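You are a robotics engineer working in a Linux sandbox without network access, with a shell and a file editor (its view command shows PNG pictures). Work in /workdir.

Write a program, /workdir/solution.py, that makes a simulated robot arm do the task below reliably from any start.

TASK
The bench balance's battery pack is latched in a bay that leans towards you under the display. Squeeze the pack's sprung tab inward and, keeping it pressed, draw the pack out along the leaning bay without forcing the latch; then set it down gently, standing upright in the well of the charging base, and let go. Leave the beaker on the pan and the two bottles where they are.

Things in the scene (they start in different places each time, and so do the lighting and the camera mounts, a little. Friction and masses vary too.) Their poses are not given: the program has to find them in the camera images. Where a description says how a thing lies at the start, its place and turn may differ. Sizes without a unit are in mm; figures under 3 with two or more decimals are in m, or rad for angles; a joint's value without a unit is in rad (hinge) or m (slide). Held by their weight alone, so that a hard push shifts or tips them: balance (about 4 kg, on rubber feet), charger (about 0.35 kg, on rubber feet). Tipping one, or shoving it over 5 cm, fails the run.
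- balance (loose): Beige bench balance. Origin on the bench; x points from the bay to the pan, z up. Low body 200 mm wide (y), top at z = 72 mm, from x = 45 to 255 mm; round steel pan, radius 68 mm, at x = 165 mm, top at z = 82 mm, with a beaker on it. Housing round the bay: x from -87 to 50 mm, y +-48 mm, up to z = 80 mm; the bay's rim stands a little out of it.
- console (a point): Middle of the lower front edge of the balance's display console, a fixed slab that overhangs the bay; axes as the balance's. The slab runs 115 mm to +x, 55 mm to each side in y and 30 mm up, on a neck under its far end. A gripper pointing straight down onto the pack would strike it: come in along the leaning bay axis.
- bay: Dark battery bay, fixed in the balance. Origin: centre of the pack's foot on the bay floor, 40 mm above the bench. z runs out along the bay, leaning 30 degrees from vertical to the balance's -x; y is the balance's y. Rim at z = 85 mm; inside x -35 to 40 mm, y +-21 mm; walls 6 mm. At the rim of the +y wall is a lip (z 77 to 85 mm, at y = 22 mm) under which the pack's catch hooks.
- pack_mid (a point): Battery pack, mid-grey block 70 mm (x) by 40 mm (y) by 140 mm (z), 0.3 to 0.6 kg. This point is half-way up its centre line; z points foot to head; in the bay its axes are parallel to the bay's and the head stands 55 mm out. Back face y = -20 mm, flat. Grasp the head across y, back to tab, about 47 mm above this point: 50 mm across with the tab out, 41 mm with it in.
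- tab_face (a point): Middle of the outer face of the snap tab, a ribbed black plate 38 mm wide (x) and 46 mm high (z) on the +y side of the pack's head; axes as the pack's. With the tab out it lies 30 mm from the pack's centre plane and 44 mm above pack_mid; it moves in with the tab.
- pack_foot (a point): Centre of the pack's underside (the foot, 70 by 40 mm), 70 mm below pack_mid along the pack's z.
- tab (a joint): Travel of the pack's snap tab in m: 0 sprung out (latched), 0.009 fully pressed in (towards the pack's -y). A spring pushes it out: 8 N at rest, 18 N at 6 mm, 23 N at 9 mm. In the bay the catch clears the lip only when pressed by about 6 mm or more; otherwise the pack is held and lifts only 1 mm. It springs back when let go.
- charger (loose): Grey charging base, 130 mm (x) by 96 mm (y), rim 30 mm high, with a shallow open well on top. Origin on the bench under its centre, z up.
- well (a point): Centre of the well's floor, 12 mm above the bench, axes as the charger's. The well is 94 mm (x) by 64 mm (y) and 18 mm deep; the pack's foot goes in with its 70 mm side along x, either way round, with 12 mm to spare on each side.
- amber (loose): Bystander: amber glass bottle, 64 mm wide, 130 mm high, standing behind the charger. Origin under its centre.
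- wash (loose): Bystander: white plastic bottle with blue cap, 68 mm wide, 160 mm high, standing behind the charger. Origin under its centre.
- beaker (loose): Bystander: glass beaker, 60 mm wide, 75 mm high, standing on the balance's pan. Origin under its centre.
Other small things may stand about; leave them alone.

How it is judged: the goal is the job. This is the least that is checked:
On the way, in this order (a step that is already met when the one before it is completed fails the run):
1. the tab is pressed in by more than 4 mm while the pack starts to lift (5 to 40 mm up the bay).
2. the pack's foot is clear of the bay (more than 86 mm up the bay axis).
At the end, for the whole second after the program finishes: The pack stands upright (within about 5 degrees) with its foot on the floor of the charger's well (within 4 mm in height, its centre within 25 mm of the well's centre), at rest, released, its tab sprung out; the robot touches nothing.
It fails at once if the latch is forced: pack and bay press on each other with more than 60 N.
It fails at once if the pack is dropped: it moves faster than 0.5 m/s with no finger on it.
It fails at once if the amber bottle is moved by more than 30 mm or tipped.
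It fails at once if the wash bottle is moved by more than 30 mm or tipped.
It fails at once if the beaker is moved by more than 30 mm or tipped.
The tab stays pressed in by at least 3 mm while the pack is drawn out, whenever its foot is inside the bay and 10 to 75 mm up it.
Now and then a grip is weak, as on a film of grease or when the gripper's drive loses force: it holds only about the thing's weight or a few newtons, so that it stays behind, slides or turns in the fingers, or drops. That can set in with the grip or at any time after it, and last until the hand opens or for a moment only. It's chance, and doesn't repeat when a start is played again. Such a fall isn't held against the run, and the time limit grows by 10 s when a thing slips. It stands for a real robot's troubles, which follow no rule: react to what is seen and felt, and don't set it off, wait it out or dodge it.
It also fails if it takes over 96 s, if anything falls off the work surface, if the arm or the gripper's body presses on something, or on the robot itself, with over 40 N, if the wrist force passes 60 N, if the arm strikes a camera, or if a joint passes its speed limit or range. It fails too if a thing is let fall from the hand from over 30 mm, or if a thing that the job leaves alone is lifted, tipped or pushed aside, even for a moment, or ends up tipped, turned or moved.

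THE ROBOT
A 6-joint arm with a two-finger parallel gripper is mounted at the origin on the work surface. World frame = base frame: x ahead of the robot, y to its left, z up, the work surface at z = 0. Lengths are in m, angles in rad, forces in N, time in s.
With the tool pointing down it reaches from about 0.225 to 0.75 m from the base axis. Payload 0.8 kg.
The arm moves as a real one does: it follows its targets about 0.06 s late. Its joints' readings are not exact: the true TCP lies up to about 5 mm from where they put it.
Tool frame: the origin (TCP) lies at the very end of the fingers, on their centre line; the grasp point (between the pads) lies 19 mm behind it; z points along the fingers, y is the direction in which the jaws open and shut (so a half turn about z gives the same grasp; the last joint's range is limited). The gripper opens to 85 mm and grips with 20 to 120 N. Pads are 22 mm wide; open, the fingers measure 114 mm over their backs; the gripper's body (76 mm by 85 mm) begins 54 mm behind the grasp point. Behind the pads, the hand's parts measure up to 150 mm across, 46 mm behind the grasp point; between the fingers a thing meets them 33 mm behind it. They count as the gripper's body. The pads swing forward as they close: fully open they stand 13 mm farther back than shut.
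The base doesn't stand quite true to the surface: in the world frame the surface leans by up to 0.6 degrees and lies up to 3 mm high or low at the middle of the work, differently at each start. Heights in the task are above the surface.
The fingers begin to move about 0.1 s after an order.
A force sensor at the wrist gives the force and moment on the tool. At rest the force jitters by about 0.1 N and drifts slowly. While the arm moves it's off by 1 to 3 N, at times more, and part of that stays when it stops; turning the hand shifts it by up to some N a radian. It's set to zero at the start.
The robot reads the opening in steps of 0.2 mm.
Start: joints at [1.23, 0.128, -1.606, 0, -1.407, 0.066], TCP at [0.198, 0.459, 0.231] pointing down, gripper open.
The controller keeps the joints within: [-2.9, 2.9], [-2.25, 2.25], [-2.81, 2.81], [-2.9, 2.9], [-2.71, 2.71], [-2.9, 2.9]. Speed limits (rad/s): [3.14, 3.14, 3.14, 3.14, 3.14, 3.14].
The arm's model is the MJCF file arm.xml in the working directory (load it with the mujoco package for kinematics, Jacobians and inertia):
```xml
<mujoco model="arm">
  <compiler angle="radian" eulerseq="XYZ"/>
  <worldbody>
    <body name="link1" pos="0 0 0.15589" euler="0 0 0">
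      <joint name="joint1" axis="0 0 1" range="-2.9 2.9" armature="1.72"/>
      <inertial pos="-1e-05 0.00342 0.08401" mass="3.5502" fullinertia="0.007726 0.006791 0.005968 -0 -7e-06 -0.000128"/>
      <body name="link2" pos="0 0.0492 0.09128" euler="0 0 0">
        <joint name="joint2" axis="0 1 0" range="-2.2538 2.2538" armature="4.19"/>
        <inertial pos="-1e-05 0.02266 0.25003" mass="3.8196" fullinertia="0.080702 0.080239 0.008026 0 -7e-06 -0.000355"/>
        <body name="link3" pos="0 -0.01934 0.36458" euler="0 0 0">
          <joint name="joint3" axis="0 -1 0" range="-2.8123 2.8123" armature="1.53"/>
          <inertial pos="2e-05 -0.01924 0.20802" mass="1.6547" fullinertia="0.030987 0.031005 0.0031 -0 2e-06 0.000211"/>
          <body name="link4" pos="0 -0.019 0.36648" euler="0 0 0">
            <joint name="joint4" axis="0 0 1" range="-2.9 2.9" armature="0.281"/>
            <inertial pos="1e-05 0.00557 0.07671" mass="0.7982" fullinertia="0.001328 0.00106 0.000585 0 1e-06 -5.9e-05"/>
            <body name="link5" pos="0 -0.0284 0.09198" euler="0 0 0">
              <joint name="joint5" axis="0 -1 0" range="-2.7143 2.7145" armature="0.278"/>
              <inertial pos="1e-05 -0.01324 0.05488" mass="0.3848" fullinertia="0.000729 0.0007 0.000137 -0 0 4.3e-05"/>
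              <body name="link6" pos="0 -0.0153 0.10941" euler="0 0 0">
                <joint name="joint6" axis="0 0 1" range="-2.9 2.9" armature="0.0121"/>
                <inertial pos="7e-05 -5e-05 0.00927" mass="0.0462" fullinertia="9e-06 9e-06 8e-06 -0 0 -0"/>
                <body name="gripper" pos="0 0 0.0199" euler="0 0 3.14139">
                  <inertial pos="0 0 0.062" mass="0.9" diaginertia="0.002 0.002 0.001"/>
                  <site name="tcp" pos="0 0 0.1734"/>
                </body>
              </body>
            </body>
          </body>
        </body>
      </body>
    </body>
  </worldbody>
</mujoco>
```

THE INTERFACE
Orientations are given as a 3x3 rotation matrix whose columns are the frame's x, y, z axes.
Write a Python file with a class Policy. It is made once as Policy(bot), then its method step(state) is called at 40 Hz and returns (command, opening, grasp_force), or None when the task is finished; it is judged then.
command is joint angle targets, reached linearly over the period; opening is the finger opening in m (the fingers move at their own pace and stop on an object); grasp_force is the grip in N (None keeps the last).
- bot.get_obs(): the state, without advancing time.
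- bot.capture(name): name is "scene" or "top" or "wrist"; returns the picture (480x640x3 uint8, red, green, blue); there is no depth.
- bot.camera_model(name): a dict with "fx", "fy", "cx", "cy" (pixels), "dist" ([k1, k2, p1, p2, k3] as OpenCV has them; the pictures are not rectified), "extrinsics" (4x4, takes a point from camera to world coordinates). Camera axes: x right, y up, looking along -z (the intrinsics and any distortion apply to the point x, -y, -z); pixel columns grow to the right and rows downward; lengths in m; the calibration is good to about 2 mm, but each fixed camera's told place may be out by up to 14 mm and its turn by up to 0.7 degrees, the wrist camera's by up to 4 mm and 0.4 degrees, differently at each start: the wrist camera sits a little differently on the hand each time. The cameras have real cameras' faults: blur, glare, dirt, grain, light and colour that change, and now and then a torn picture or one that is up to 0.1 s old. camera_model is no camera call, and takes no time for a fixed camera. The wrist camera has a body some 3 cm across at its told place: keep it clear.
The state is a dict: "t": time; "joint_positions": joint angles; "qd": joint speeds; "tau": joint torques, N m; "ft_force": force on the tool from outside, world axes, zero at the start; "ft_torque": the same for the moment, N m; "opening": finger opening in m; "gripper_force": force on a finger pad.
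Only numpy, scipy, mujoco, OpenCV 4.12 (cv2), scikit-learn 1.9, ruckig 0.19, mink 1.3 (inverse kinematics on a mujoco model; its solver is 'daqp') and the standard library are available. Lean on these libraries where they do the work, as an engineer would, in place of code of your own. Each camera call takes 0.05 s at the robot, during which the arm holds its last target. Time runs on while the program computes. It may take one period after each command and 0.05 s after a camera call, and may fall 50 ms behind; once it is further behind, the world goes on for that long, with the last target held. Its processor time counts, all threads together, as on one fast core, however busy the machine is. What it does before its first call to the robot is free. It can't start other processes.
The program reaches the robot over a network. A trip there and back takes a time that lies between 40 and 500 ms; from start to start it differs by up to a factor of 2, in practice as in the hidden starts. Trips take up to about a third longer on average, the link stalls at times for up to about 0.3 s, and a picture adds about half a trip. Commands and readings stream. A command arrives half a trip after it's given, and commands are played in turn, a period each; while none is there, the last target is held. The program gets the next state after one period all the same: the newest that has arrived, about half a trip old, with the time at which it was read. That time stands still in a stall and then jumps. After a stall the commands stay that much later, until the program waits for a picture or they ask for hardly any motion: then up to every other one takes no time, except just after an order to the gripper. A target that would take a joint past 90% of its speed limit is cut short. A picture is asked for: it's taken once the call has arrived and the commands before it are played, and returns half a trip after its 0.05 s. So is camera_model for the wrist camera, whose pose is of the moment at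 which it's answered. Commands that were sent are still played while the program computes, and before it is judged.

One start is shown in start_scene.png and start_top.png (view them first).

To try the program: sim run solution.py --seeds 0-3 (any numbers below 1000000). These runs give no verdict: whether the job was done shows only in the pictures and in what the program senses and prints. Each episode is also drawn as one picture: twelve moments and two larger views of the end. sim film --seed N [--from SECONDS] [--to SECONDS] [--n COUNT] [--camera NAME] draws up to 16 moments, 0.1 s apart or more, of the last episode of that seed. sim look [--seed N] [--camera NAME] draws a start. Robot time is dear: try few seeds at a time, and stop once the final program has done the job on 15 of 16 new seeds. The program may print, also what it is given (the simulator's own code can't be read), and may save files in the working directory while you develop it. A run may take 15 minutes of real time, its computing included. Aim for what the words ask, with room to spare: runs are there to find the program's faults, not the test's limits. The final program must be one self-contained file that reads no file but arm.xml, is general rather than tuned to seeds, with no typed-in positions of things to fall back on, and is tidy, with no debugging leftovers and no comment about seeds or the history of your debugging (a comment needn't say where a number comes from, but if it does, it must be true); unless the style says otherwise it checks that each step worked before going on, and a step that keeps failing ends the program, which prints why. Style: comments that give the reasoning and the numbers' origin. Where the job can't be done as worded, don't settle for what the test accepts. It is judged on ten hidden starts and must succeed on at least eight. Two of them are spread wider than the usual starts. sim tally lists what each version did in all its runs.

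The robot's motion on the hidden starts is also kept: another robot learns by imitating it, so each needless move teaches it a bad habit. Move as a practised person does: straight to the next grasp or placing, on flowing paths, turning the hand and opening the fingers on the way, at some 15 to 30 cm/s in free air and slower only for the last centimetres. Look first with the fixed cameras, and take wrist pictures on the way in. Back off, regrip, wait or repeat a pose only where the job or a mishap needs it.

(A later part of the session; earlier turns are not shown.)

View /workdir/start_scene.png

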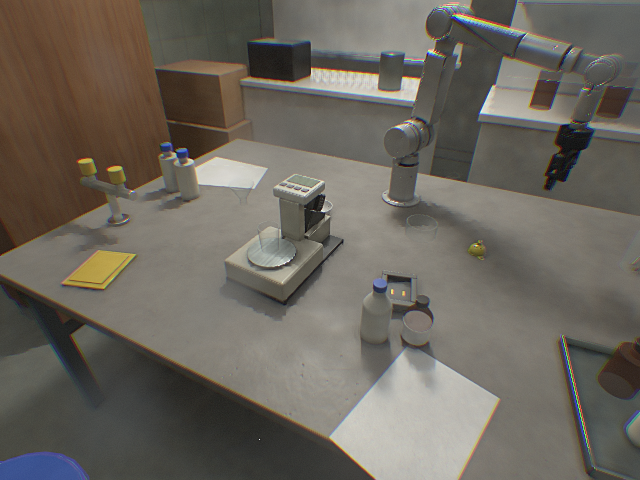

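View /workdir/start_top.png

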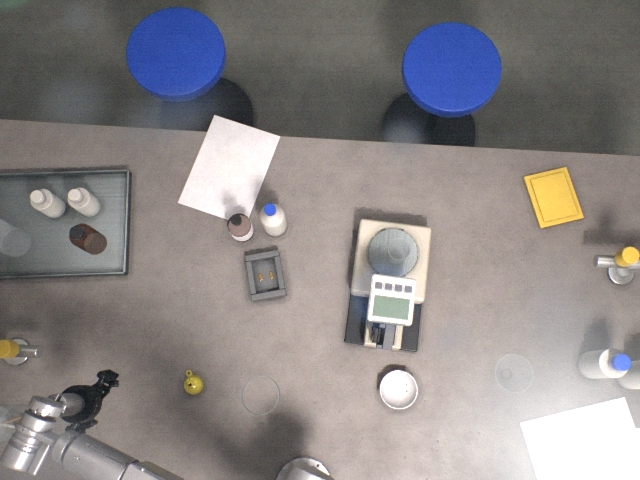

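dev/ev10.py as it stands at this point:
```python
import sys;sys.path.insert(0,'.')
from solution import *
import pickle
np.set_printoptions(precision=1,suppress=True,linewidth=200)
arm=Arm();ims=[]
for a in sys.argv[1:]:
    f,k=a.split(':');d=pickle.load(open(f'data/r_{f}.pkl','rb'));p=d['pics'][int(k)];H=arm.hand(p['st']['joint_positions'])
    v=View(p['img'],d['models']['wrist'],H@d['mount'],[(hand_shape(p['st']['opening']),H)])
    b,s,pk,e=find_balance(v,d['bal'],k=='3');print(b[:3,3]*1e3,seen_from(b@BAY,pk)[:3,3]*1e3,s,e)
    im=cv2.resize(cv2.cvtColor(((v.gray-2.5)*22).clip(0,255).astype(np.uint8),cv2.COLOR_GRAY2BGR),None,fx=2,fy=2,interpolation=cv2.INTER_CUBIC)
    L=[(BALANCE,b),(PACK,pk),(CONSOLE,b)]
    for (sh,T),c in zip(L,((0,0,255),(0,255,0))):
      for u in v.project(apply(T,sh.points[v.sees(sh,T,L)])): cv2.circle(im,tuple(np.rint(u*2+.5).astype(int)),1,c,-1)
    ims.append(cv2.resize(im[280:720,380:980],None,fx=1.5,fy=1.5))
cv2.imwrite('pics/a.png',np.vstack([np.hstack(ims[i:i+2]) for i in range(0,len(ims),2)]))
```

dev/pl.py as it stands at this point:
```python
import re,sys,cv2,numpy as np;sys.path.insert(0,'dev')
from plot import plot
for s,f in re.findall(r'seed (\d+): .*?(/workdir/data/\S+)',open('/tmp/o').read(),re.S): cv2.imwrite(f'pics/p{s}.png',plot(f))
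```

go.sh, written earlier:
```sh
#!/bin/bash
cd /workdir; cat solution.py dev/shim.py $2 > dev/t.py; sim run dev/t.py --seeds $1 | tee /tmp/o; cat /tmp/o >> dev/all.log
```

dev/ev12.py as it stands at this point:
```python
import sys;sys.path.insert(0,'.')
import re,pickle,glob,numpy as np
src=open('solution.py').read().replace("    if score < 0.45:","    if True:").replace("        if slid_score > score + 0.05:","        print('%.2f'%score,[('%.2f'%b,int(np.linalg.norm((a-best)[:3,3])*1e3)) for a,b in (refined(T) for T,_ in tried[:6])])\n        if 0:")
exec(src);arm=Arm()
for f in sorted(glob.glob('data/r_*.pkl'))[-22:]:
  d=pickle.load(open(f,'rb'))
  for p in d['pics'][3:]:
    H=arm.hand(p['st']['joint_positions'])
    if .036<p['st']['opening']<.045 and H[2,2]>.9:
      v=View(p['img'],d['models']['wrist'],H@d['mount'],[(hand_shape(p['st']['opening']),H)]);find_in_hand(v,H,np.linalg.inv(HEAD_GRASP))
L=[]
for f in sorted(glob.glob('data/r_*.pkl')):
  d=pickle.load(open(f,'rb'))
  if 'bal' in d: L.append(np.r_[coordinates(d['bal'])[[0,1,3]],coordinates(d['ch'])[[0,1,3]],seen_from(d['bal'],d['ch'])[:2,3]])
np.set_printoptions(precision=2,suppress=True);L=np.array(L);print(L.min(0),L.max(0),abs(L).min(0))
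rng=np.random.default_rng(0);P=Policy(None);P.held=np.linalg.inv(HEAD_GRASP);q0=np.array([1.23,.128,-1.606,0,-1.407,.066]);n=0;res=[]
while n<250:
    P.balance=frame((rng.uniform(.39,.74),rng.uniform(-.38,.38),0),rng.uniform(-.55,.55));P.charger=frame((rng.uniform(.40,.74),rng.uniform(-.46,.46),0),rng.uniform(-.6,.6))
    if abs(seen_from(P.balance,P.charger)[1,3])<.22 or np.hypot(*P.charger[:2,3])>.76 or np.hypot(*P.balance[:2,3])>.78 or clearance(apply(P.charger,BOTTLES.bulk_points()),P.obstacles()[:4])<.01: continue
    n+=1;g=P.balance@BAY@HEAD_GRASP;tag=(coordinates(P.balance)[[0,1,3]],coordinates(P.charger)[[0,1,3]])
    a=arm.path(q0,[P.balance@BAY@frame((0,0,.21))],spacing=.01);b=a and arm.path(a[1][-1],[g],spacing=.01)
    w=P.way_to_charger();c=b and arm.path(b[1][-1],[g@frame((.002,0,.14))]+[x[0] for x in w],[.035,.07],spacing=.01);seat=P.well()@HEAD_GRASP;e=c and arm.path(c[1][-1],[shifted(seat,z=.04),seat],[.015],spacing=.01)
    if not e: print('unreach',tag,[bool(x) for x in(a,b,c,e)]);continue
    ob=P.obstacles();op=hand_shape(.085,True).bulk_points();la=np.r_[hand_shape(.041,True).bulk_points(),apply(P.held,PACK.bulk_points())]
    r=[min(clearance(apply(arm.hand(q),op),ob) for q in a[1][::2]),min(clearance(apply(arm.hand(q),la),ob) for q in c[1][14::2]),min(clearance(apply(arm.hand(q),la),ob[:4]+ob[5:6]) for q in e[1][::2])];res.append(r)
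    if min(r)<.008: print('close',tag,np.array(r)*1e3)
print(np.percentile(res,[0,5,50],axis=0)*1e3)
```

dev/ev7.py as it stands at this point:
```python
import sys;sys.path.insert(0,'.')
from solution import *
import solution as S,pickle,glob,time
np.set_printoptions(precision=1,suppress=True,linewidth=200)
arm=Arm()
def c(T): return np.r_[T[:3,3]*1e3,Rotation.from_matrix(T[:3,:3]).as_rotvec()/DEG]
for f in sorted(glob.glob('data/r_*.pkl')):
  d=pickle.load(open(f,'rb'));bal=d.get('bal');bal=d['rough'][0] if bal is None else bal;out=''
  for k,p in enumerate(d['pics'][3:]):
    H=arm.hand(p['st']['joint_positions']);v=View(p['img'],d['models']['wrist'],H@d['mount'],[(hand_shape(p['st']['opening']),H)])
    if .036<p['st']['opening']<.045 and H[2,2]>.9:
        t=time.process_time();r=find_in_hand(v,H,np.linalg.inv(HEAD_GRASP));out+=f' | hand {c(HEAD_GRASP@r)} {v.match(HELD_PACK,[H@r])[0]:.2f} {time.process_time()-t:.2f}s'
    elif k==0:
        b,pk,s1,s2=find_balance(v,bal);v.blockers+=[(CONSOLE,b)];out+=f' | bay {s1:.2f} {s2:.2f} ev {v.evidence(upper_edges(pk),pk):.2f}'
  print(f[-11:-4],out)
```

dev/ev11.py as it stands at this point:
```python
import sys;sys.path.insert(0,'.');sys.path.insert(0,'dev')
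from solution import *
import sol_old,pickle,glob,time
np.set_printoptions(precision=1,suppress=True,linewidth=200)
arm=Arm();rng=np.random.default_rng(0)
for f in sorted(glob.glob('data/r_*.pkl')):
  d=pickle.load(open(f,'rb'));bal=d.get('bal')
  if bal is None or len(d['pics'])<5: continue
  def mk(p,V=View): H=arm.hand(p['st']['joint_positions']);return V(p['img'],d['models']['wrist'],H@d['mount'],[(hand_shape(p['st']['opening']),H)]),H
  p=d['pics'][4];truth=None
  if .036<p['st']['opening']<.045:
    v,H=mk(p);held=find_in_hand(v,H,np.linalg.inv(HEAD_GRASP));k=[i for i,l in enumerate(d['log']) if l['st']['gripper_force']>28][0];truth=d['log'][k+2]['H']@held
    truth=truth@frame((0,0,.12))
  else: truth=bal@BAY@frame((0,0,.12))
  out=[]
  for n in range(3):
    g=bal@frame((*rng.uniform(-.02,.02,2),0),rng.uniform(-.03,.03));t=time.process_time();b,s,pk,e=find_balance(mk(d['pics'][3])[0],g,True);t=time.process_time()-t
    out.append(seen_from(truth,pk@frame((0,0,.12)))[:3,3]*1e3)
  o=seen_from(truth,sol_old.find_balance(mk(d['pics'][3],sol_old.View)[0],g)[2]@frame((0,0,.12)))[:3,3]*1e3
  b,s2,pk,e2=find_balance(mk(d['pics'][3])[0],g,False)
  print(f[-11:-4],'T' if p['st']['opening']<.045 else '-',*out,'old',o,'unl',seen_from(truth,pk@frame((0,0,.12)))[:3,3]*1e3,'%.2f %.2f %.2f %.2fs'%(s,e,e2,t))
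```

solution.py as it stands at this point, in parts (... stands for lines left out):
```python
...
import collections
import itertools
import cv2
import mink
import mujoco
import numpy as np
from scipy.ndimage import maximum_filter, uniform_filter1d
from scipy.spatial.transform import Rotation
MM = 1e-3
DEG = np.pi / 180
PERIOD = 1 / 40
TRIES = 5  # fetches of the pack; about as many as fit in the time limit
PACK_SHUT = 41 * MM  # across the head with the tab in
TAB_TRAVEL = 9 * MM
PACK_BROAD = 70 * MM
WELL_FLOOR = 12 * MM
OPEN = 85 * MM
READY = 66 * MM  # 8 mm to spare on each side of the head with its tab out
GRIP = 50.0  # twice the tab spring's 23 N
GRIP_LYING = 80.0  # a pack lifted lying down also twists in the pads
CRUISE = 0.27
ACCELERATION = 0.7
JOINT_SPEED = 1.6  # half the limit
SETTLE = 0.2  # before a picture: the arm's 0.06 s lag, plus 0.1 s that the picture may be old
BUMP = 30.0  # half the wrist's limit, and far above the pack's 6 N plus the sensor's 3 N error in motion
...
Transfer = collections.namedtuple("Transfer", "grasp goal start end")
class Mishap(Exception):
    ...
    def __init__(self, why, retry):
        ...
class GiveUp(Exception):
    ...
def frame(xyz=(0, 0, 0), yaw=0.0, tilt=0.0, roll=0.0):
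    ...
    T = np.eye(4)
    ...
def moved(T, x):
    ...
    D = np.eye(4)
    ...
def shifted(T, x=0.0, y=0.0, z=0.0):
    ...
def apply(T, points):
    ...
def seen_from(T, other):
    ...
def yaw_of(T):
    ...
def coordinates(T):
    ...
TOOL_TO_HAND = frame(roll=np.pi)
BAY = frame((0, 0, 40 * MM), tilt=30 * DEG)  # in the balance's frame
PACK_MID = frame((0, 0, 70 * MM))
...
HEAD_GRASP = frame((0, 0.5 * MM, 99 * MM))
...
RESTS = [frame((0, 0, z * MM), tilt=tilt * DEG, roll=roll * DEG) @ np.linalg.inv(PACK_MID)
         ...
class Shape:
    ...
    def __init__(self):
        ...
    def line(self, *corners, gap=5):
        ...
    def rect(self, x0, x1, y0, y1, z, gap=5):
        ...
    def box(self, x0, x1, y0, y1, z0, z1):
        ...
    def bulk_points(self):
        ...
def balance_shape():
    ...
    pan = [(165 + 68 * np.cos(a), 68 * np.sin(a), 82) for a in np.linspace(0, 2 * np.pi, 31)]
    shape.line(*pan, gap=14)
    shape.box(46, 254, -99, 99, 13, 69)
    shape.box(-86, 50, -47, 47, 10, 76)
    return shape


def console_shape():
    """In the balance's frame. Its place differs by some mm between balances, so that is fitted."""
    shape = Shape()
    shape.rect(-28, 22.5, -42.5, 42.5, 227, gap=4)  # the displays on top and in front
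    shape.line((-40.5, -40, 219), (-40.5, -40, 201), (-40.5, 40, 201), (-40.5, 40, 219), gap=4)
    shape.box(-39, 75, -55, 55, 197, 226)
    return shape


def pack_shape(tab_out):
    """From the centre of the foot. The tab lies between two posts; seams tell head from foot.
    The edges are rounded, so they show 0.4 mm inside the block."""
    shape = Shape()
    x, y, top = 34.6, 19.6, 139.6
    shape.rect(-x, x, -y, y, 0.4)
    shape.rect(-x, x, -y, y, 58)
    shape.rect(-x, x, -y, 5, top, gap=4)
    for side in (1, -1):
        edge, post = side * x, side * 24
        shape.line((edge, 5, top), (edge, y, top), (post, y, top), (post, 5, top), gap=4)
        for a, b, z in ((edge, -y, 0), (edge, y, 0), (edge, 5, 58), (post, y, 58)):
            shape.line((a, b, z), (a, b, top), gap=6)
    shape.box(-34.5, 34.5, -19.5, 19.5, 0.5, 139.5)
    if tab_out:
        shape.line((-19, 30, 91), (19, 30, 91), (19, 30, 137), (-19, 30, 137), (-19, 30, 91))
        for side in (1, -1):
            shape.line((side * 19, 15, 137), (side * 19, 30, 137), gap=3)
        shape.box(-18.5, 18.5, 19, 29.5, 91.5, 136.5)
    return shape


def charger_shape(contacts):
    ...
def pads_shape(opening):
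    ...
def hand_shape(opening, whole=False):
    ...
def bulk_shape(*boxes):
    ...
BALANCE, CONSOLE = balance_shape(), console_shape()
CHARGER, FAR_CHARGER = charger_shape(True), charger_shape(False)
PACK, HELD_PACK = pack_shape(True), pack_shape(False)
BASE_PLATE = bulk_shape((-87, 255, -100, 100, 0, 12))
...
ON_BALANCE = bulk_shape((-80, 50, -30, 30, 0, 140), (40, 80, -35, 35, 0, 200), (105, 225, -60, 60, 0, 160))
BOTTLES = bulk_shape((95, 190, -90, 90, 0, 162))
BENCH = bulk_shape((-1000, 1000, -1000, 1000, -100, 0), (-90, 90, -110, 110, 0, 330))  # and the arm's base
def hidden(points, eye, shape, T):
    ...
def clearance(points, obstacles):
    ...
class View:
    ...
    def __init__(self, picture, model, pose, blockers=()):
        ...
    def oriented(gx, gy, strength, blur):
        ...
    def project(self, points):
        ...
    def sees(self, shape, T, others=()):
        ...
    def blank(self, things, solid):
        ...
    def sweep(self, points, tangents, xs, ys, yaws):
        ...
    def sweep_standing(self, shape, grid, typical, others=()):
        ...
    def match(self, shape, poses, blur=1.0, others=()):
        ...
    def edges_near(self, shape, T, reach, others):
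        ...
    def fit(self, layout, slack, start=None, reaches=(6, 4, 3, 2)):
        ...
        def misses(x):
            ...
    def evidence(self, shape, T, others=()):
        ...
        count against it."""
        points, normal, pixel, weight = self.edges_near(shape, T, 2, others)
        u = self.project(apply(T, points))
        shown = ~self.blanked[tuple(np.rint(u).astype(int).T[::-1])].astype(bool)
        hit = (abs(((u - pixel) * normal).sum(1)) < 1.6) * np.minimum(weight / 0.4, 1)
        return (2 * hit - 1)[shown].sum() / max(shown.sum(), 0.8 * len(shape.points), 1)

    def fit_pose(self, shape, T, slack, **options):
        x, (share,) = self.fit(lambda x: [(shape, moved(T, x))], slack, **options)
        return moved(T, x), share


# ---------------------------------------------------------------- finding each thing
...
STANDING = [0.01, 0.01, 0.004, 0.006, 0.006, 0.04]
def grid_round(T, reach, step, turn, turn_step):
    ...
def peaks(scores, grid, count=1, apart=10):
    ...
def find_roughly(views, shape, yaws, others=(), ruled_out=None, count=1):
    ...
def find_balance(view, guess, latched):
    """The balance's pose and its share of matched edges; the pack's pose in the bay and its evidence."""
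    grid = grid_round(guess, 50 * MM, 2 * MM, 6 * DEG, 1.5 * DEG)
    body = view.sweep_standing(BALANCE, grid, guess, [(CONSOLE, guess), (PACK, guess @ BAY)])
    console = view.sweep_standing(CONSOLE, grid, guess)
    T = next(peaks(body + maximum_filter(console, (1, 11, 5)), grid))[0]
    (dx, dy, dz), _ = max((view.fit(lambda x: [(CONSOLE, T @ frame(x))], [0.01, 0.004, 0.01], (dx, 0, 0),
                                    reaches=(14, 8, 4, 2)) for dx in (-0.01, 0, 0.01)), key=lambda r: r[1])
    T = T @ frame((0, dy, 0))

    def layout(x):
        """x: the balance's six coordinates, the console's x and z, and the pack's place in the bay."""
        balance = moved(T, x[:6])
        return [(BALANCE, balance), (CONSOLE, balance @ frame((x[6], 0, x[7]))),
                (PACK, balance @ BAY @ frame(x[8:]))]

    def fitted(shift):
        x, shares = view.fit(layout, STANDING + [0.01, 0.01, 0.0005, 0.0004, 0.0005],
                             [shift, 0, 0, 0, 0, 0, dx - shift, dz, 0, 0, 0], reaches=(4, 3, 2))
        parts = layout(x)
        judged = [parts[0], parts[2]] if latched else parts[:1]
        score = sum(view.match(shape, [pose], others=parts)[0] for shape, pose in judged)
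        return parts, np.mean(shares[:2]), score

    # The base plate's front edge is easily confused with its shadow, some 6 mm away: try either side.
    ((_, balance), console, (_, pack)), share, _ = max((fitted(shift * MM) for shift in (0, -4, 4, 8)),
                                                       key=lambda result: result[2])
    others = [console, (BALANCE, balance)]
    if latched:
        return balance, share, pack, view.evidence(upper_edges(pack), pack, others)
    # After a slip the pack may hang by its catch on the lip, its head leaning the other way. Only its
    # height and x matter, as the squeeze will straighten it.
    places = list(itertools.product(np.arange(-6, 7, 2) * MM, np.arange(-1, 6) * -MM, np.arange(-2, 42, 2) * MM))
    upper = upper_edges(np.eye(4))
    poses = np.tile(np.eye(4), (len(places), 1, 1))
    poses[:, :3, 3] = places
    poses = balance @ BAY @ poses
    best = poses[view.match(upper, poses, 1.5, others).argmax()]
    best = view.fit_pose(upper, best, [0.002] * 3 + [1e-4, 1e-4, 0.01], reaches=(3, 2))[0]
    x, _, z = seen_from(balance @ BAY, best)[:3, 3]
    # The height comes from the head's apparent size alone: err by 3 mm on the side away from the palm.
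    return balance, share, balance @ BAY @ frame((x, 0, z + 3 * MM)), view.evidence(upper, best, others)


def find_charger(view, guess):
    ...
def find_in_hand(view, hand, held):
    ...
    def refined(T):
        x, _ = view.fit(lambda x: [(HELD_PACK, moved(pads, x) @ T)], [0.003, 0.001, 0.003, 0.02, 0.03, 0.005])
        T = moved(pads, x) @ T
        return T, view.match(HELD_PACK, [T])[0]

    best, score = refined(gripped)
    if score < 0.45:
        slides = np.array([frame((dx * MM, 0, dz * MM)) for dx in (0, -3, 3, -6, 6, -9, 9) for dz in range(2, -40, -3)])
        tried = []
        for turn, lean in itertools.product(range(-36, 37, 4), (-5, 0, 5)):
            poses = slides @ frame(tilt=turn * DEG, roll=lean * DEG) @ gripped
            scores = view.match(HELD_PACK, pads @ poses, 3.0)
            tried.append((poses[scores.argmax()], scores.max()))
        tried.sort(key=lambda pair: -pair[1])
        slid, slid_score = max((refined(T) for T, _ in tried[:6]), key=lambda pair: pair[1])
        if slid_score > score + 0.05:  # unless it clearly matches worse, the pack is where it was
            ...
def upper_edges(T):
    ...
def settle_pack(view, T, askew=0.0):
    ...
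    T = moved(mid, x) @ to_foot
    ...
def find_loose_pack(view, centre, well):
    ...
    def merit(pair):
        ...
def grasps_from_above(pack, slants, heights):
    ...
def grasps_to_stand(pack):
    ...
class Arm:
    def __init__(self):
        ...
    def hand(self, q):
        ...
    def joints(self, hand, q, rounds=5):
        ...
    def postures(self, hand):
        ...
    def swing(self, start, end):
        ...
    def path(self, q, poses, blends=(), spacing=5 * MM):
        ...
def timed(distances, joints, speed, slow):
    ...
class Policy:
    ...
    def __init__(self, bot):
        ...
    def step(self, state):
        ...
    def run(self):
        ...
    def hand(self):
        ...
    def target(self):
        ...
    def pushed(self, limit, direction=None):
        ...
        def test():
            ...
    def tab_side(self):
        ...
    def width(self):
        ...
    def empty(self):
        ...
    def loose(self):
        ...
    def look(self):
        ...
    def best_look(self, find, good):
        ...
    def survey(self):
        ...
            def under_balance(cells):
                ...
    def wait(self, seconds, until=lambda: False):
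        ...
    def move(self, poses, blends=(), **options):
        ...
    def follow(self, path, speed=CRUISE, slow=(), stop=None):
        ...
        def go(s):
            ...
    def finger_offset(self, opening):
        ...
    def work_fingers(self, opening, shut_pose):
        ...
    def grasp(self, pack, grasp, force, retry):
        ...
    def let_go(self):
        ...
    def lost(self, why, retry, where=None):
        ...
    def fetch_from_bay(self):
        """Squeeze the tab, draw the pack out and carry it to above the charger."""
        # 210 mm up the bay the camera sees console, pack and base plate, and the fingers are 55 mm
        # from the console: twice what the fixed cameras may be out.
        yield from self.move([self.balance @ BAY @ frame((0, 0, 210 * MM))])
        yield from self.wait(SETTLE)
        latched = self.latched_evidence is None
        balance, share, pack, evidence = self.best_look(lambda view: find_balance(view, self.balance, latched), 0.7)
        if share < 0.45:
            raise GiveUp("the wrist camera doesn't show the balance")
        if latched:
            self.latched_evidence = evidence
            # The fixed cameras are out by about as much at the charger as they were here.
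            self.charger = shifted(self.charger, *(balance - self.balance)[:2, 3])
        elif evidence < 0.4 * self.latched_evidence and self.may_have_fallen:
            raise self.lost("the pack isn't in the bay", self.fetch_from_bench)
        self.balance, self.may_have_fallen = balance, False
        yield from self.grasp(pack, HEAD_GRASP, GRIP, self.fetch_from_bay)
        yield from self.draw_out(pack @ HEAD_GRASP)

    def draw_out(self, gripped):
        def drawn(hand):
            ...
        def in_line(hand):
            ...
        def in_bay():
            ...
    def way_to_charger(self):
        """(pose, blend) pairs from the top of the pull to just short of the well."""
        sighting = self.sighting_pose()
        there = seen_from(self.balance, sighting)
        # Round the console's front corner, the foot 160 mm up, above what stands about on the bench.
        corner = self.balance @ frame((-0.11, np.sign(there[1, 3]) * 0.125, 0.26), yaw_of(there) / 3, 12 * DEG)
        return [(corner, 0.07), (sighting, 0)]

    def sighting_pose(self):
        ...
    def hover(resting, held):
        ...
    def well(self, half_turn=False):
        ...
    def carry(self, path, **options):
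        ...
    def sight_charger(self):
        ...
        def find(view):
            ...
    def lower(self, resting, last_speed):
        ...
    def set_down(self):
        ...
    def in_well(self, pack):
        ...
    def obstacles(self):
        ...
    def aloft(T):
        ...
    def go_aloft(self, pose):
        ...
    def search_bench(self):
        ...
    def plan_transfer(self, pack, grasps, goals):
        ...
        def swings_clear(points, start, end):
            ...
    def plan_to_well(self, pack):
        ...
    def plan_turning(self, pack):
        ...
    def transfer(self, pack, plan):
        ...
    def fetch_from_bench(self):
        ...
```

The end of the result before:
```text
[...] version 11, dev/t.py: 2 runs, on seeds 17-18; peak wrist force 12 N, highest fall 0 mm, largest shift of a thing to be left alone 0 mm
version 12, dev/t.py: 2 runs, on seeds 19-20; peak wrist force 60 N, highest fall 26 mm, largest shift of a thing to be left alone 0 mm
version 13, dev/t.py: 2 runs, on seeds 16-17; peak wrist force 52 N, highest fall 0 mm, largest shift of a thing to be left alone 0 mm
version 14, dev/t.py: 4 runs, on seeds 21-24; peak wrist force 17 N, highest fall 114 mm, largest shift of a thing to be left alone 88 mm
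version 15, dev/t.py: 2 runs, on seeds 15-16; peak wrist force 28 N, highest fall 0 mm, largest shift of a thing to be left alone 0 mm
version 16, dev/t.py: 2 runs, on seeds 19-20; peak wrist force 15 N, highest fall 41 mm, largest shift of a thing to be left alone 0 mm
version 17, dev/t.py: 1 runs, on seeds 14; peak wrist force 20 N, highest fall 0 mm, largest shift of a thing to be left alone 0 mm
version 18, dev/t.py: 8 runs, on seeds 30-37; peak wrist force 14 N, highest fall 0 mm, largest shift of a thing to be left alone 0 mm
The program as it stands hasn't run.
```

```bash
cd /workdir; python - <<'E'
s=open('solution.py').read()
def rep(a,b):
    global s
    assert s.count(a)==1,a
    s=s.replace(a,b)
rep('''        return [(corner, 0.07), (sighting, 0)]
''','''        pack = apply(self.held, PACK.bulk_points())
        line = [frame(c[:3], *c[3:]) for c in np.linspace(coordinates(corner), coordinates(sighting), 12)]
        if min(clearance(apply(T, pack), [(BOTTLES, self.charger)]) for T in line) < 30 * MM:
            # The charger stands so far forward that its bottles are in the way: pass over them.
            return [(self.aloft(corner), 0.07), (self.aloft(sighting), 0.07), (sighting, 0)]
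        return [(corner, 0.07), (sighting, 0)]
''')
rep('''        return T, view.match(HELD_PACK, [T])[0]

    best, score = refined(gripped)
    if score < 0.45:''','''        return T, view.explained(HELD_PACK, T)

    best, score = refined(gripped)
    if view.match(HELD_PACK, [best])[0] < 0.45:''')
rep("        if slid_score > score + 0.05:","        if slid_score > score + 100:")
rep('''    def fit_pose(self''','''    def explained(self, shape, T):
        """Pixels of the shape's edges that lie on an edge in the picture, less those that don't.
        Unlike a mean, this doesn't favour a pose that shows few edges."""
        seen = self.sees(shape, T)
        points, normal, pixel, weight = self.edges_near(shape, T, 2, ())
        u, ahead = (self.project(apply(T, points + d * shape.tangents[seen])) for d in (0, 5 * MM))
        hit = (abs(((u - pixel) * normal).sum(1)) < 1.6) * np.minimum(weight / 0.4, 1)
        return (2 * hit - 1) @ np.linalg.norm(ahead - u, axis=1)

    def fit_pose(self''')
open('solution.py','w').write(s)
s=open('dev/ev12.py').read()
s=s.replace('"    if score < 0.45:"','"    if view.match(HELD_PACK, [best])[0] < 0.45:"').replace("score + 0.05","score + 100").replace("%.2f","%d").replace("[-22:]","").replace("[.035,.07]","[.035,.07,.07]")
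open('dev/ev12.py','w').write(s)
E
python dev/ev12.py
```

```text
653 [('696', 3), ('191', 18), ('375', 9), ('-239', 46), ('676', 4), ('41', 37)]
709 [('711', 0), ('507', 6), ('515', 48), ('723', 0), ('372', 28), ('279', 30)]
721 [('723', 0), ('426', 9), ('375', 16), ('-95', 38), ('512', 3), ('672', 0)]
614 [('579', 0), ('525', 17), ('482', 8), ('537', 9), ('494', 47), ('281', 28)]
772 [('774', 0), ('542', 9), ('430', 46), ('604', 4), ('573', 48), ('629', 16)]
638 [('421', 15), ('639', 0), ('654', 45), ('346', 51), ('196', 34), ('616', 1)]
660 [('616', 0), ('445', 16), ('396', 9), ('266', 22), ('-272', 45), ('22', 32)]
643 [('656', 0), ('451', 10), ('580', 48), ('584', 3), ('545', 17), ('488', 11)]
735 [('736', 0), ('452', 9), ('511', 49), ('660', 17), ('552', 5), ('397', 58)]
746 [('747', 0), ('506', 9), ('586', 5), ('503', 49), ('630', 17), ('439', 10)]
639 [('637', 0), ('452', 52), ('224', 28), ('547', 5), ('429', 10), ('279', 12)]
715 [('577', 3), ('433', 4), ('194', 29), ('542', 8), ('510', 15), ('360', 44)]
550 [('716', 0), ('388', 50), ('399', 48), ('455', 17), ('515', 3), ('391', 3)]
625 [('626', 0), ('508', 48), ('616', 7), ('567', 46), ('391', 17), ('508', 57)]
-182 [('349', 50), ('315', 58), ('329', 66), ('723', 20), ('343', 75), ('415', 43)]
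-62 [('641', 17), ('309', 57), ('319', 48), ('336', 73), ('230', 64), ('371', 40)]
779 [('779', 0), ('473', 9), ('506', 48), ('871', 0), ('470', 17), ('525', 9)]
644 [('595', 0), ('427', 8), ('516', 3), ('239', 44), ('180', 27), ('163', 48)]
666 [('703', 0), ('386', 59), ('609', 43), ('787', 2), ('385', 3), ('362', 50)]
742 [('741', 0), ('437', 9), ('574', 49), ('793', 0), ('411', 17), ('613', 3)]
645 [('610', 0), ('425', 50), ('455', 48), ('393', 3), ('613', 0), ('425', 17)]
616 [('615', 0), ('392', 17), ('469', 2), ('312', 47), ('365', 47), ('197', 38)]
730 [('725', 0), ('570', 8), ('488', 49), ('531', 44), ('606', 4), ('443', 58)]
700 [('692', 0), ('496', 8), ('581', 4), ('355', 44), ('228', 46), ('433', 12)]
498 [('477', 3), ('439', 2), ('456', 2), ('210', 19), ('402', 17), ('230', 30)]
495 [('499', 0), ('576', 46), ('406', 4), ('394', 47), ('288', 29), ('527', 4)]
750 [('516', 1), ('729', 0), ('387', 47), ('550', 38), ('428', 13), ('366', 25)]
659 [('629', 4), ('408', 2), ('610', 4), ('559', 48), ('394', 18), ('577', 11)]
800 [('553', 3), ('564', 3), ('554', 44), ('440', 47), ('363', 27), ('299', 19)]
770 [('773', 0), ('559', 9), ('356', 44), ('463', 49), ('287', 30), ('698', 5)]
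817 [('779', 0), ('518', 9), ('426', 5), ('564', 46), ('409', 11), ('49', 22)]
[ 0.43 -0.41 -0.33  0.44 -0.39 -0.35 -0.24 -0.67] [0.7  0.31 0.31 0.68 0.41 0.34 0.27 0.72] [0.43 0.1  0.   0.44 0.09 0.01 0.   0.23]
close (array([0.66, 0.01, 0.47]), array([ 0.42,  0.31, -0.52])) [56.61  4.12 57.  ]
close (array([ 0.73, -0.1 ,  0.06]), array([ 0.6 ,  0.32, -0.43])) [56.61  5.71 57.  ]
close (array([ 0.69, -0.19, -0.39]), array([ 0.63,  0.2 , -0.4 ])) [62.87  5.96 57.05]
close (array([ 0.59, -0.31, -0.12]), array([ 0.43, -0.02, -0.09])) [60.03  5.88 57.  ]
close (array([ 0.65, -0.05,  0.1 ]), array([ 0.44,  0.21, -0.26])) [56.61  5.46 57.  ]
close (array([0.64, 0.11, 0.12]), array([ 0.43, -0.23,  0.09])) [56.61  5.73 57.  ]
close (array([0.53, 0.37, 0.47]), array([0.45, 0.08, 0.24])) [56.61  5.19 57.  ]
close (array([ 0.57, -0.06, -0.51]), array([ 0.47,  0.41, -0.4 ])) [56.61  5.67 57.  ]
close (array([ 0.69, -0.14,  0.01]), array([ 0.6 ,  0.2 , -0.42])) [56.61  5.62 57.05]
close (array([ 0.64, -0.08, -0.  ]), array([ 0.47,  0.4 , -0.36])) [56.6   5.81 57.  ]
close (array([ 0.66, -0.13,  0.39]), array([ 0.4 ,  0.12, -0.24])) [57.21  5.5  57.  ]
close (array([ 0.6 , -0.36, -0.18]), array([ 0.4 , -0.02,  0.13])) [56.61  5.   57.  ]
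close (array([ 0.56,  0.13, -0.14]), array([0.42, 0.43, 0.03])) [60.99  5.23 57.  ]
close (array([ 0.71, -0.26, -0.26]), array([ 0.62,  0.23, -0.54])) [56.61  5.86 57.  ]
close (array([ 0.73, -0.26, -0.45]), array([ 0.5 ,  0.13, -0.28])) [56.61  5.46 57.  ]
close (array([ 0.56, -0.23, -0.25]), array([ 0.41,  0.08, -0.09])) [60.79  5.32 57.  ]
close (array([0.71, 0.3 , 0.41]), array([ 0.49, -0.09,  0.01])) [61.51  4.78 57.  ]
close (array([ 0.72, -0.13, -0.2 ]), array([ 0.41,  0.18, -0.47])) [56.61  5.69 57.  ]
close (array([ 0.65,  0.01, -0.53]), array([ 0.48, -0.27,  0.47])) [56.61  4.33 57.  ]
close (array([0.59, 0.29, 0.21]), array([ 0.43, -0.01,  0.54])) [60.97  5.66 57.  ]
close (array([ 0.7 , -0.12,  0.07]), array([ 0.44, -0.41,  0.41])) [56.61  5.48 57.  ]
close (array([0.54, 0.16, 0.46]), array([ 0.41, -0.43,  0.57])) [56.61  5.8  57.  ]
close (array([ 0.59, -0.07,  0.43]), array([ 0.59, -0.38,  0.45])) [53.45  5.7  57.  ]
close (array([ 0.69,  0.06, -0.41]), array([ 0.55, -0.4 ,  0.56])) [56.61  4.21 57.  ]
close (array([ 0.67, -0.05, -0.27]), array([ 0.41,  0.39, -0.55])) [62.37  5.66 57.  ]
close (array([ 0.69, -0.09,  0.43]), array([ 0.51,  0.15, -0.16])) [57.49  5.33 57.  ]
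close (array([0.72, 0.01, 0.16]), array([ 0.4 , -0.33,  0.38])) [56.61  5.74 57.  ]
close (array([ 0.6 , -0.08, -0.02]), array([ 0.46,  0.29, -0.3 ])) [56.6   5.81 57.  ]
close (array([0.7 , 0.07, 0.22]), array([ 0.47, -0.39,  0.54])) [60.53  5.75 57.  ]
close (array([ 0.61,  0.29, -0.03]), array([0.48, 0.03, 0.12])) [61.95  5.59 57.  ]
close (array([ 0.62, -0.3 , -0.45]), array([ 0.45,  0.06, -0.22])) [57.91  5.33 57.  ]
close (array([0.6 , 0.3 , 0.19]), array([ 0.42, -0.35,  0.57])) [56.61  5.69 57.  ]
close (array([0.69, 0.32, 0.04]), array([0.47, 0.02, 0.6 ])) [55.6   5.36 57.  ]
close (array([ 0.66, -0.27, -0.19]), array([ 0.49, -0.01,  0.04])) [56.61  5.17 57.  ]
close (array([ 0.72,  0.14, -0.16]), array([ 0.49, -0.06, -0.37])) [62.94  5.14 57.  ]
close (array([ 0.54, -0.25, -0.3 ]), array([ 0.46,  0.21, -0.55])) [56.59  5.84 57.  ]
[[13.35  4.12 26.87]
 [30.52  5.4  57.  ]
 [56.61 10.78 57.  ]]
```

```bash
cd /workdir; cat > dev/ev13.py <<'E'
import pickle,glob,numpy as np
src=open('solution.py').read().replace("    others = [console, (BALANCE, balance)]\n","    others = [console, (BALANCE, balance)]\n    OUT.append(np.r_[seen_from(balance,console[1])[:3,3]*1e3,balance[2,3]*1e3,share*100,view.evidence(upper_edges(pack), pack, others)*100])\n");OUT=[]
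exec(src);arm=Arm();np.set_printoptions(precision=1,suppress=True);seen=[]
for f in sorted(glob.glob('data/r_*.pkl')):
  d=pickle.load(open(f,'rb'));bal=d['bal'] if 'bal' in d else d['rough'][0];p=d['pics'][3];H=arm.hand(p['st']['joint_positions'])
  if any(abs(bal-b).max()<.012 for b in seen): continue
  seen.append(bal);find_balance(View(p['img'],d['models']['wrist'],H@d['mount'],[(hand_shape(.085),H)]),bal,True)
O=np.array(OUT);print(O);print(O.mean(0),O.std(0))
E
python dev/ev13.py
```

```text
[[-1.9 -0.   0.8  1.8 88.7 85.4]
 [-1.1  0.   0.1 -0.5 86.9 75.5]
 [-3.2  0.   1.  -4.1 89.3 62. ]
 [-1.7  0.   0.4  3.3 86.4 91.3]
 [-2.  -0.   1.  -1.  87.9 87.4]
 [-1.9  0.   1.1 -0.6 93.7 83.7]
 [-1.7  0.   0.9  4.  88.  32.7]
 [-1.2  0.   0.3  0.6 92.  81.4]
 [-2.2 -0.   0.4 -0.8 81.  74.1]
 [-1.9 -0.   0.  -2.9 94.2 91.7]
 [-1.7 -0.  -0.5  4.8 89.7 61.1]
 [-2.7 -0.   1.   2.7 85.8 66.3]
 [-1.7 -0.   0.2  1.3 96.7 87.6]
 [-2.4 -0.   0.5  0.7 81.1 62.1]
 [-1.6  0.  -0.1  4.7 89.5 85.8]
 [-3.   0.   2.5  0.5 85.6 49.9]
 [-2.1  0.   1.1  4.2 85.1 86.9]
 [-2.1 -0.   1.   0.7 93.5 50.7]
 [-1.3 -0.   0.1  1.4 94.  66.5]
 [-2.1  0.  -0.3 -0.9 87.9 63.4]
 [-1.   0.  -0.3  0.5 83.7 50.9]
 [-1.6 -0.  -0.5  2.6 84.7 82.4]
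 [-1.5  0.   0.8  3.  81.3 68.6]
 [-1.4  0.   0.2  0.6 86.1 71.2]
 [-3.  -0.   1.4  0.6 95.8 65.6]
 [-2.2 -0.   0.5 -0.3 75.6 55.2]
 [-2.5  0.   1.6  1.3 88.2 73.8]
 [-1.9 -0.   0.7  1.  85.  69.6]
 [-2.5  0.   1.  -0.9 84.3 77. ]
 [-1.7 -0.   0.7  3.  75.6 72.5]
 [-1.8  0.   0.2 -0.2 88.2 73.4]
 [-1.8  0.   0.6  0.7 95.3 88.1]]
[-1.9 -0.   0.6  1.  87.5 71.7] [ 0.5  0.   0.6  2.   5.2 13.9]
```

```bash
cd /workdir; cp solution.py dev/sol_old.py; python - <<'E'
s=open('solution.py').read()
def rep(a,b):
    global s
    assert s.count(a)==1,a
    s=s.replace(a,b)
def cut(a,b,new):
    global s
    i=s.index(a);j=s.index(b,i);s=s[:i]+new+s[j:]
cut("def console_shape","def pack_shape",'''def console_shape():
    """In the balance's frame."""
    shape = Shape()
    shape.rect(-30, 20.5, -42.5, 42.5, 227.5, gap=4)  # the displays on top and in front
    shape.line((-42.5, -40, 219.5), (-42.5, -40, 201.5), (-42.5, 40, 201.5), (-42.5, 40, 219.5), gap=4)
    shape.box(-41, 74, -55, 55, 197, 227)
    return shape


''')
cut("    T = next(peaks(body + maximum_filter","    if latched:\n        return",'''    T = next(peaks(body + console, grid))[0]

    def layout(x):
        """x: the balance's six coordinates, and the pack's place within the bay's play."""
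        balance = moved(T, x[:6])
        return [(BALANCE, balance), (CONSOLE, balance), (PACK, balance @ BAY @ frame(x[6:]))][:2 + latched]

    x, shares = view.fit(layout, STANDING + [0.0005, 0.0004, 0.0005], reaches=(8, 5, 3, 2))
    balance, share = moved(T, x[:6]), np.mean(shares[:2])
    others = [(CONSOLE, balance), (BALANCE, balance)]
''')
rep("    if latched:\n        return","    if latched:\n        pack = layout(x)[2][1]\n        return")
rep("return [(self.aloft(corner), 0.07),","back = shifted(self.aloft(corner), *(-0.03 * self.balance[:2, 0]))  # rising, keep off the console\n            return [(back, 0.07),")
open('solution.py','w').write(s)
s=open('dev/ev11.py').read()
s=s.replace("g)[2]@","g,True)[2]@").replace("out.append(seen_from(truth,pk@frame((0,0,.12)))[:3,3]*1e3)","E=seen_from(truth,pk@frame((0,0,.12)));out.append(np.r_[E[:3,3]*1e3,Rotation.from_matrix(E[:3,:3]).as_rotvec()/DEG])").replace("range(3)","range(2)").replace("    v,H=mk(p);held","    if sum(l['cmd'] is not None and l['cmd'][1]<.04 and m['cmd'][1]>=.04 for m,l in zip(d['log'],d['log'][1:]))>1: continue\n    v,H=mk(p);held").replace("  else: truth=bal@BAY@frame((0,0,.12))","  else: continue")
open('dev/ev11.py','w').write(s)
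E
python dev/ev11.py;  python dev/ev10.py 1799221208334100:3 1799221208334100:4 1799221621106218:3 1799221208244574:4 1799221498137939:3 1799221498137939:-1; python dev/ev12.py | tail -8
```

```text
1766824 T [ 1.3 -0.4  0.6  0.4  0.3 -0.1] [ 1.3 -0.4  0.6  0.5  0.3 -0.1] old [ 1.  -0.4  0. ] unl [ 1.9 -1.2  5.8] 0.94 0.86 0.79 0.07s
1846142 T [ 0.7 -0.9  0.4 -0.1  0.  -0. ] [ 0.7 -0.9  0.3 -0.1 -0.1 -0. ] old [ 0.8 -0.8  0.5] unl [ 0.2 -0.7  2.8] 0.88 0.34 0.39 0.08s
1873162 T [ 0.5 -0.3  1.1 -0.   0.3 -0. ] [ 0.5 -0.3  1.1 -0.   0.3 -0. ] old [ 0.4 -0.2  1.1] unl [ 0.3 -0.1  3.7] 0.92 0.90 0.90 0.12s
1922281 T [ 0.6 -0.5  2.1  0.   0.3  0.1] [ 0.6 -0.6  2.   0.   0.3  0.1] old [ 0.6 -0.6  2.3] unl [ 1.  -1.   6.6] 0.81 0.74 0.70 0.07s
2122574 T [ 1.2  0.6  2.5 -0.7  0.4 -0.4] [ 1.3  0.7  2.4 -0.7  0.4 -0.4] old [1.  0.9 0.7] unl [0.2 0.5 1.2] 0.87 0.38 0.67 0.11s
2218507 T [ 0.7 -0.8 -0.6  0.2  0.2  0.1] [ 0.7 -0.8 -0.6  0.2  0.2  0.1] old [ 0.9 -0.7 -0.6] unl [ 0.3 -1.5  1.8] 0.84 0.89 0.89 0.10s
9171233 T [ 1.5 -0.3  2.1  0.2  0.6 -0. ] [ 1.5 -0.4  2.2  0.2  1.3 -0. ] old [ 1.8 -0.4  2. ] unl [ 0.6 -0.4  1.2] 0.92 0.61 0.72 0.11s
9250683 T [-0.1 -0.5  0.5 -0.1  0.1 -0.2] [-0.1 -0.5  0.5 -0.1  0.1 -0.2] old [-0.2 -0.4  0.7] unl [ 0.1 -0.3  4.9] 0.94 0.67 0.69 0.09s
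6185115 T [ 0.1 -0.6 -0.4 -0.   0.2  0.1] [ 0.1 -0.6 -0.4 -0.   0.1  0.1] old [ 0.2 -0.6  0. ] unl [ 0.5 -0.6  3.7] 0.95 0.85 0.90 0.06s
6242391 T [ 0.6 -0.1 -0.8  0.5  0.1 -0.1] [ 0.7 -0.1 -0.7  0.5  0.1 -0.1] old [ 0.8 -0.1 -0.7] unl [ 0.2 -0.8  1.5] 0.83 0.88 0.85 0.10s
9744633 T [-0.3 -0.6  0.1 -0.   0.2 -0.2] [-0.3 -0.6  0.2 -0.   0.2 -0.2] old [-0.5 -0.5  0.4] unl [-0.2 -0.5  3.6] 0.94 0.72 0.70 0.10s
1596781 T [ 1.2 -0.9  0.5  0.2 -0.   0. ] [ 1.2 -0.9  0.5  0.2 -0.   0.1] old [ 1.  -0.9  0.3] unl [ 1.  -0.8  3. ] 0.86 0.70 0.64 0.07s
1601569 T [ 1.5 -0.5  1.   0.2  0.3  0.1] [ 1.5 -0.5  1.   0.2  0.3  0.1] old [ 2.5 -0.5  0.8] unl [ 1.1 -0.4  3.9] 0.82 0.61 0.57 0.07s
1654571 T [ 0.   0.4  1.6 -0.  -0.2  0.2] [ 0.   0.4  1.6 -0.  -0.2  0.2] old [-0.2  0.3  0.7] unl [ 0.1 -0.4  5.2] 0.92 0.77 0.70 0.08s
1684859 T [ 0.8 -0.8 -0.2 -0.  -0.6  0. ] [ 0.8 -0.8 -0.2 -0.1 -0.6  0. ] old [ 0.4 -0.7  0.1] unl [ 0.6 -0.7  3.1] 0.85 0.81 0.79 0.09s
5218949 T [ 0.2 -0.6 -0.6  0.2 -0.1 -0.2] [ 0.3 -0.6 -0.8  0.3  0.7 -0.1] old [ 0.5 -0.6 -0.8] unl [ 0.2 -0.3  1.3] 0.90 0.68 0.65 0.10s
6906870 T [ 0.9 -0.7 -0.6  0.3  0.4 -0.1] [ 1.  -0.6 -0.6  0.2  0.4 -0.1] old [ 0.7 -0.7 -0.6] unl [ 0.6 -1.   2.2] 0.79 0.70 0.81 0.08s
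6995973 T [ 0.6 -0.5  0.3 -0.1  0.3 -0.1] [ 0.6 -0.5  0.2 -0.1  0.3 -0.1] old [ 0.7 -0.5  0.5] unl [ 0.9 -0.5  3.7] 0.94 0.73 0.76 0.10s
7553198 T [ 1.1 -1.   0.2  0.   0.1 -0.1] [ 1.1 -1.   0.2  0.   0.1 -0.1] old [ 1.  -0.5 -0.5] unl [ 1.3 -1.   3.8] 0.90 0.91 0.92 0.07s
[ 552.2 -200.4    0.6] [ 0.4  0.3 -0. ] 0.8235759493670887 0.6880632449216763
[ 551.3 -200.1    0.3] [-2.1 -0.  15.3] 0.8326430722891567 0.7771975767521755
[545.3 312.2   0.5] [-0.1 -0.   0.2] 0.8645833333333333 0.8129695138544578
[ 537.8 -125.8    0.9] [-0.4  0.  21.4] 0.8130040322580645 0.6438607266634421
[657.1 204.4   2.3] [ 0.1 -0.   0.1] 0.8191287878787878 0.7968281923107574
[655.3 204.    2. ] [6.1 0.  4.1] 0.8214962121212122 -0.06595396415079456
770 [('773', 0), ('559', 9), ('356', 44), ('463', 49), ('287', 30), ('698', 5)]
817 [('779', 0), ('518', 9), ('426', 5), ('564', 46), ('409', 11), ('49', 22)]
[ 0.43 -0.41 -0.33  0.44 -0.39 -0.35 -0.24 -0.67] [0.7  0.31 0.31 0.68 0.41 0.34 0.27 0.72] [0.43 0.1  0.   0.44 0.09 0.01 0.   0.23]
close (array([ 0.65,  0.01, -0.53]), array([ 0.48, -0.27,  0.47])) [54.61  7.7  57.  ]
close (array([ 0.69,  0.06, -0.41]), array([ 0.55, -0.4 ,  0.56])) [54.61  7.8  57.  ]
[[11.35  7.7  26.87]
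 [28.69  9.2  57.  ]
 [54.61 10.78 57.  ]]
```

```bash
cd /workdir; (echo "TRIG=lambda s,loc:loc[2]>.205;DUR=7;VAL=.0492"; cat dev/inj.py) > dev/i_turn.py; for m in "weak 14-14" "turn 25-27"; do set -- $m; echo "== $1"; dev/go.sh $2 dev/i_$1.py | grep -v drawn; done; python dev/pl.py
```

```text
== weak
seed 14: ran (25.66 s, 0.97 s of it while the program computed)
  peaks (forces smoothed over 0.04 s; joint_speed as a share of its limit): {'wrist_N': 20.49, 'joint_speed': 0.37}
  printed:
    /workdir/data/r_1799222067241989.pkl
    find_balance [ -5.6 -14.9   0.6  -0.4  -0.1  -0.3] [ 0.4  0.3 -0.   0.  -0.   0. ] 0.82 0.63
    INJECT 7.8167
    let_go t 12.1 foot [ -33.5 -517.2   56.8    0.8  -30.1    4.2] [-8.4  7.8  7. ]
    At 12.9 s: the pack jammed or its tab came out.
    find_balance [-0.6  0.6 -0.2  0.1  0.1  0.2] [-2.2  0.  15.   0.   0.  -0. ] 0.8 0.65
    find_in_hand [ 2.4  2.   0.5  0.7 -0.6  0.1] 0.57
    find_charger [16.5 -5.7 -2.   0.  -0.1 -1.2] 0.7
    let_go t 22.3 foot [ 0.6  0.1 11.5  0.  -0.1  0. ] [-1.1 -0.6  0.7]
    settle [ 4.6 -0.5  0.5  0.1 -1.4 -0.1] 0.61
    in_well [ 4.6 -0.5 12.5  0.1 -1.4 -0.1]
    Done: the pack stands in the well.
1 run
== turn
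seed 25: ran (15.73 s, 0.91 s of it while the program computed)
  peaks (forces smoothed over 0.04 s; joint_speed as a share of its limit): {'wrist_N': 10.2, 'joint_speed': 0.45}
  printed:
    /workdir/data/r_1799222103437032.pkl
    find_balance [ 8.   1.   1.4 -0.1  0.2 -0.7] [-0.1 -0.2  0.2 -0.  -0.  -0. ] 0.87 0.59
    INJECT 7.4
    find_in_hand [ 0.3  0.3 -0.6 -0.2 -0.4  0.1] 0.58
    find_charger [ 10.3 -17.2  -0.6   0.1   0.   -0.9] 0.65
    let_go t 12.4 foot [ 0.2 -0.2 15.6 -0.  -0.   0. ] [-0.9  0.9  1.6]
    settle [ 0.5 -1.9  2.1 -0.4  0.1  0.4] 0.49
    in_well [ 0.5 -1.9 14.1 -0.4  0.1  0.4]
    Done: the pack stands in the well.
seed 26: ran (16.52 s, 0.89 s of it while the program computed)
  peaks (forces smoothed over 0.04 s; joint_speed as a share of its limit): {'wrist_N': 12.18, 'joint_speed': 0.29}
  printed:
    /workdir/data/r_1799222103533949.pkl
    find_balance [ 6.9 -9.6 -2.4 -0.1 -0.1 -0.7] [-0.3  0.1  0.3 -0.   0.   0. ] 0.86 0.58
    INJECT 8.1833
    find_in_hand [-1.2  0.   0.3 -0.3  0.6  0.2] 0.52
    find_charger [-5.6 -6.3 -0.2  0.   0.1 -0.9] 0.59
    let_go t 12.9 foot [ 0.2  0.  12.4 -0.  -0.   0. ] [-0.9  0.9  0.1]
    settle [ 2.2 -0.6 -0.3 -0.2 -0.5  0. ] 0.55
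    in_well [ 2.2 -0.6 11.7 -0.2 -0.5  0. ]
    Done: the pack stands in the well.
seed 27: ran (17.49 s, 0.96 s of it while the program computed)
  peaks (forces smoothed over 0.04 s; joint_speed as a share of its limit): {'wrist_N': 11.75, 'joint_speed': 0.3}
  printed:
    /workdir/data/r_1799222103451588.pkl
    find_balance [-12.7  -9.    2.5  -0.1  -0.1  -0.3] [ 0.   0.5 -0.  -0.  -0.   0. ] 0.83 0.85
    INJECT 9.05
    find_in_hand [-3.   0.5 -1.  -0.1  0.9  0.2] 0.51
    find_charger [ 2.1  8.5  2.6 -0.  -0.1  0.4] 0.69
    let_go t 13.8 foot [ 0.3  0.1 14.4  0.  -0.   0. ] [-1.1 -0.8 -0.2]
    settle [ 4.3 -0.9  0.9  0.1 -1.2  0.9] 0.69
    in_well [ 4.3 -0.9 12.9  0.1 -1.2  0.9]
    Done: the pack stands in the well.
3 run
```

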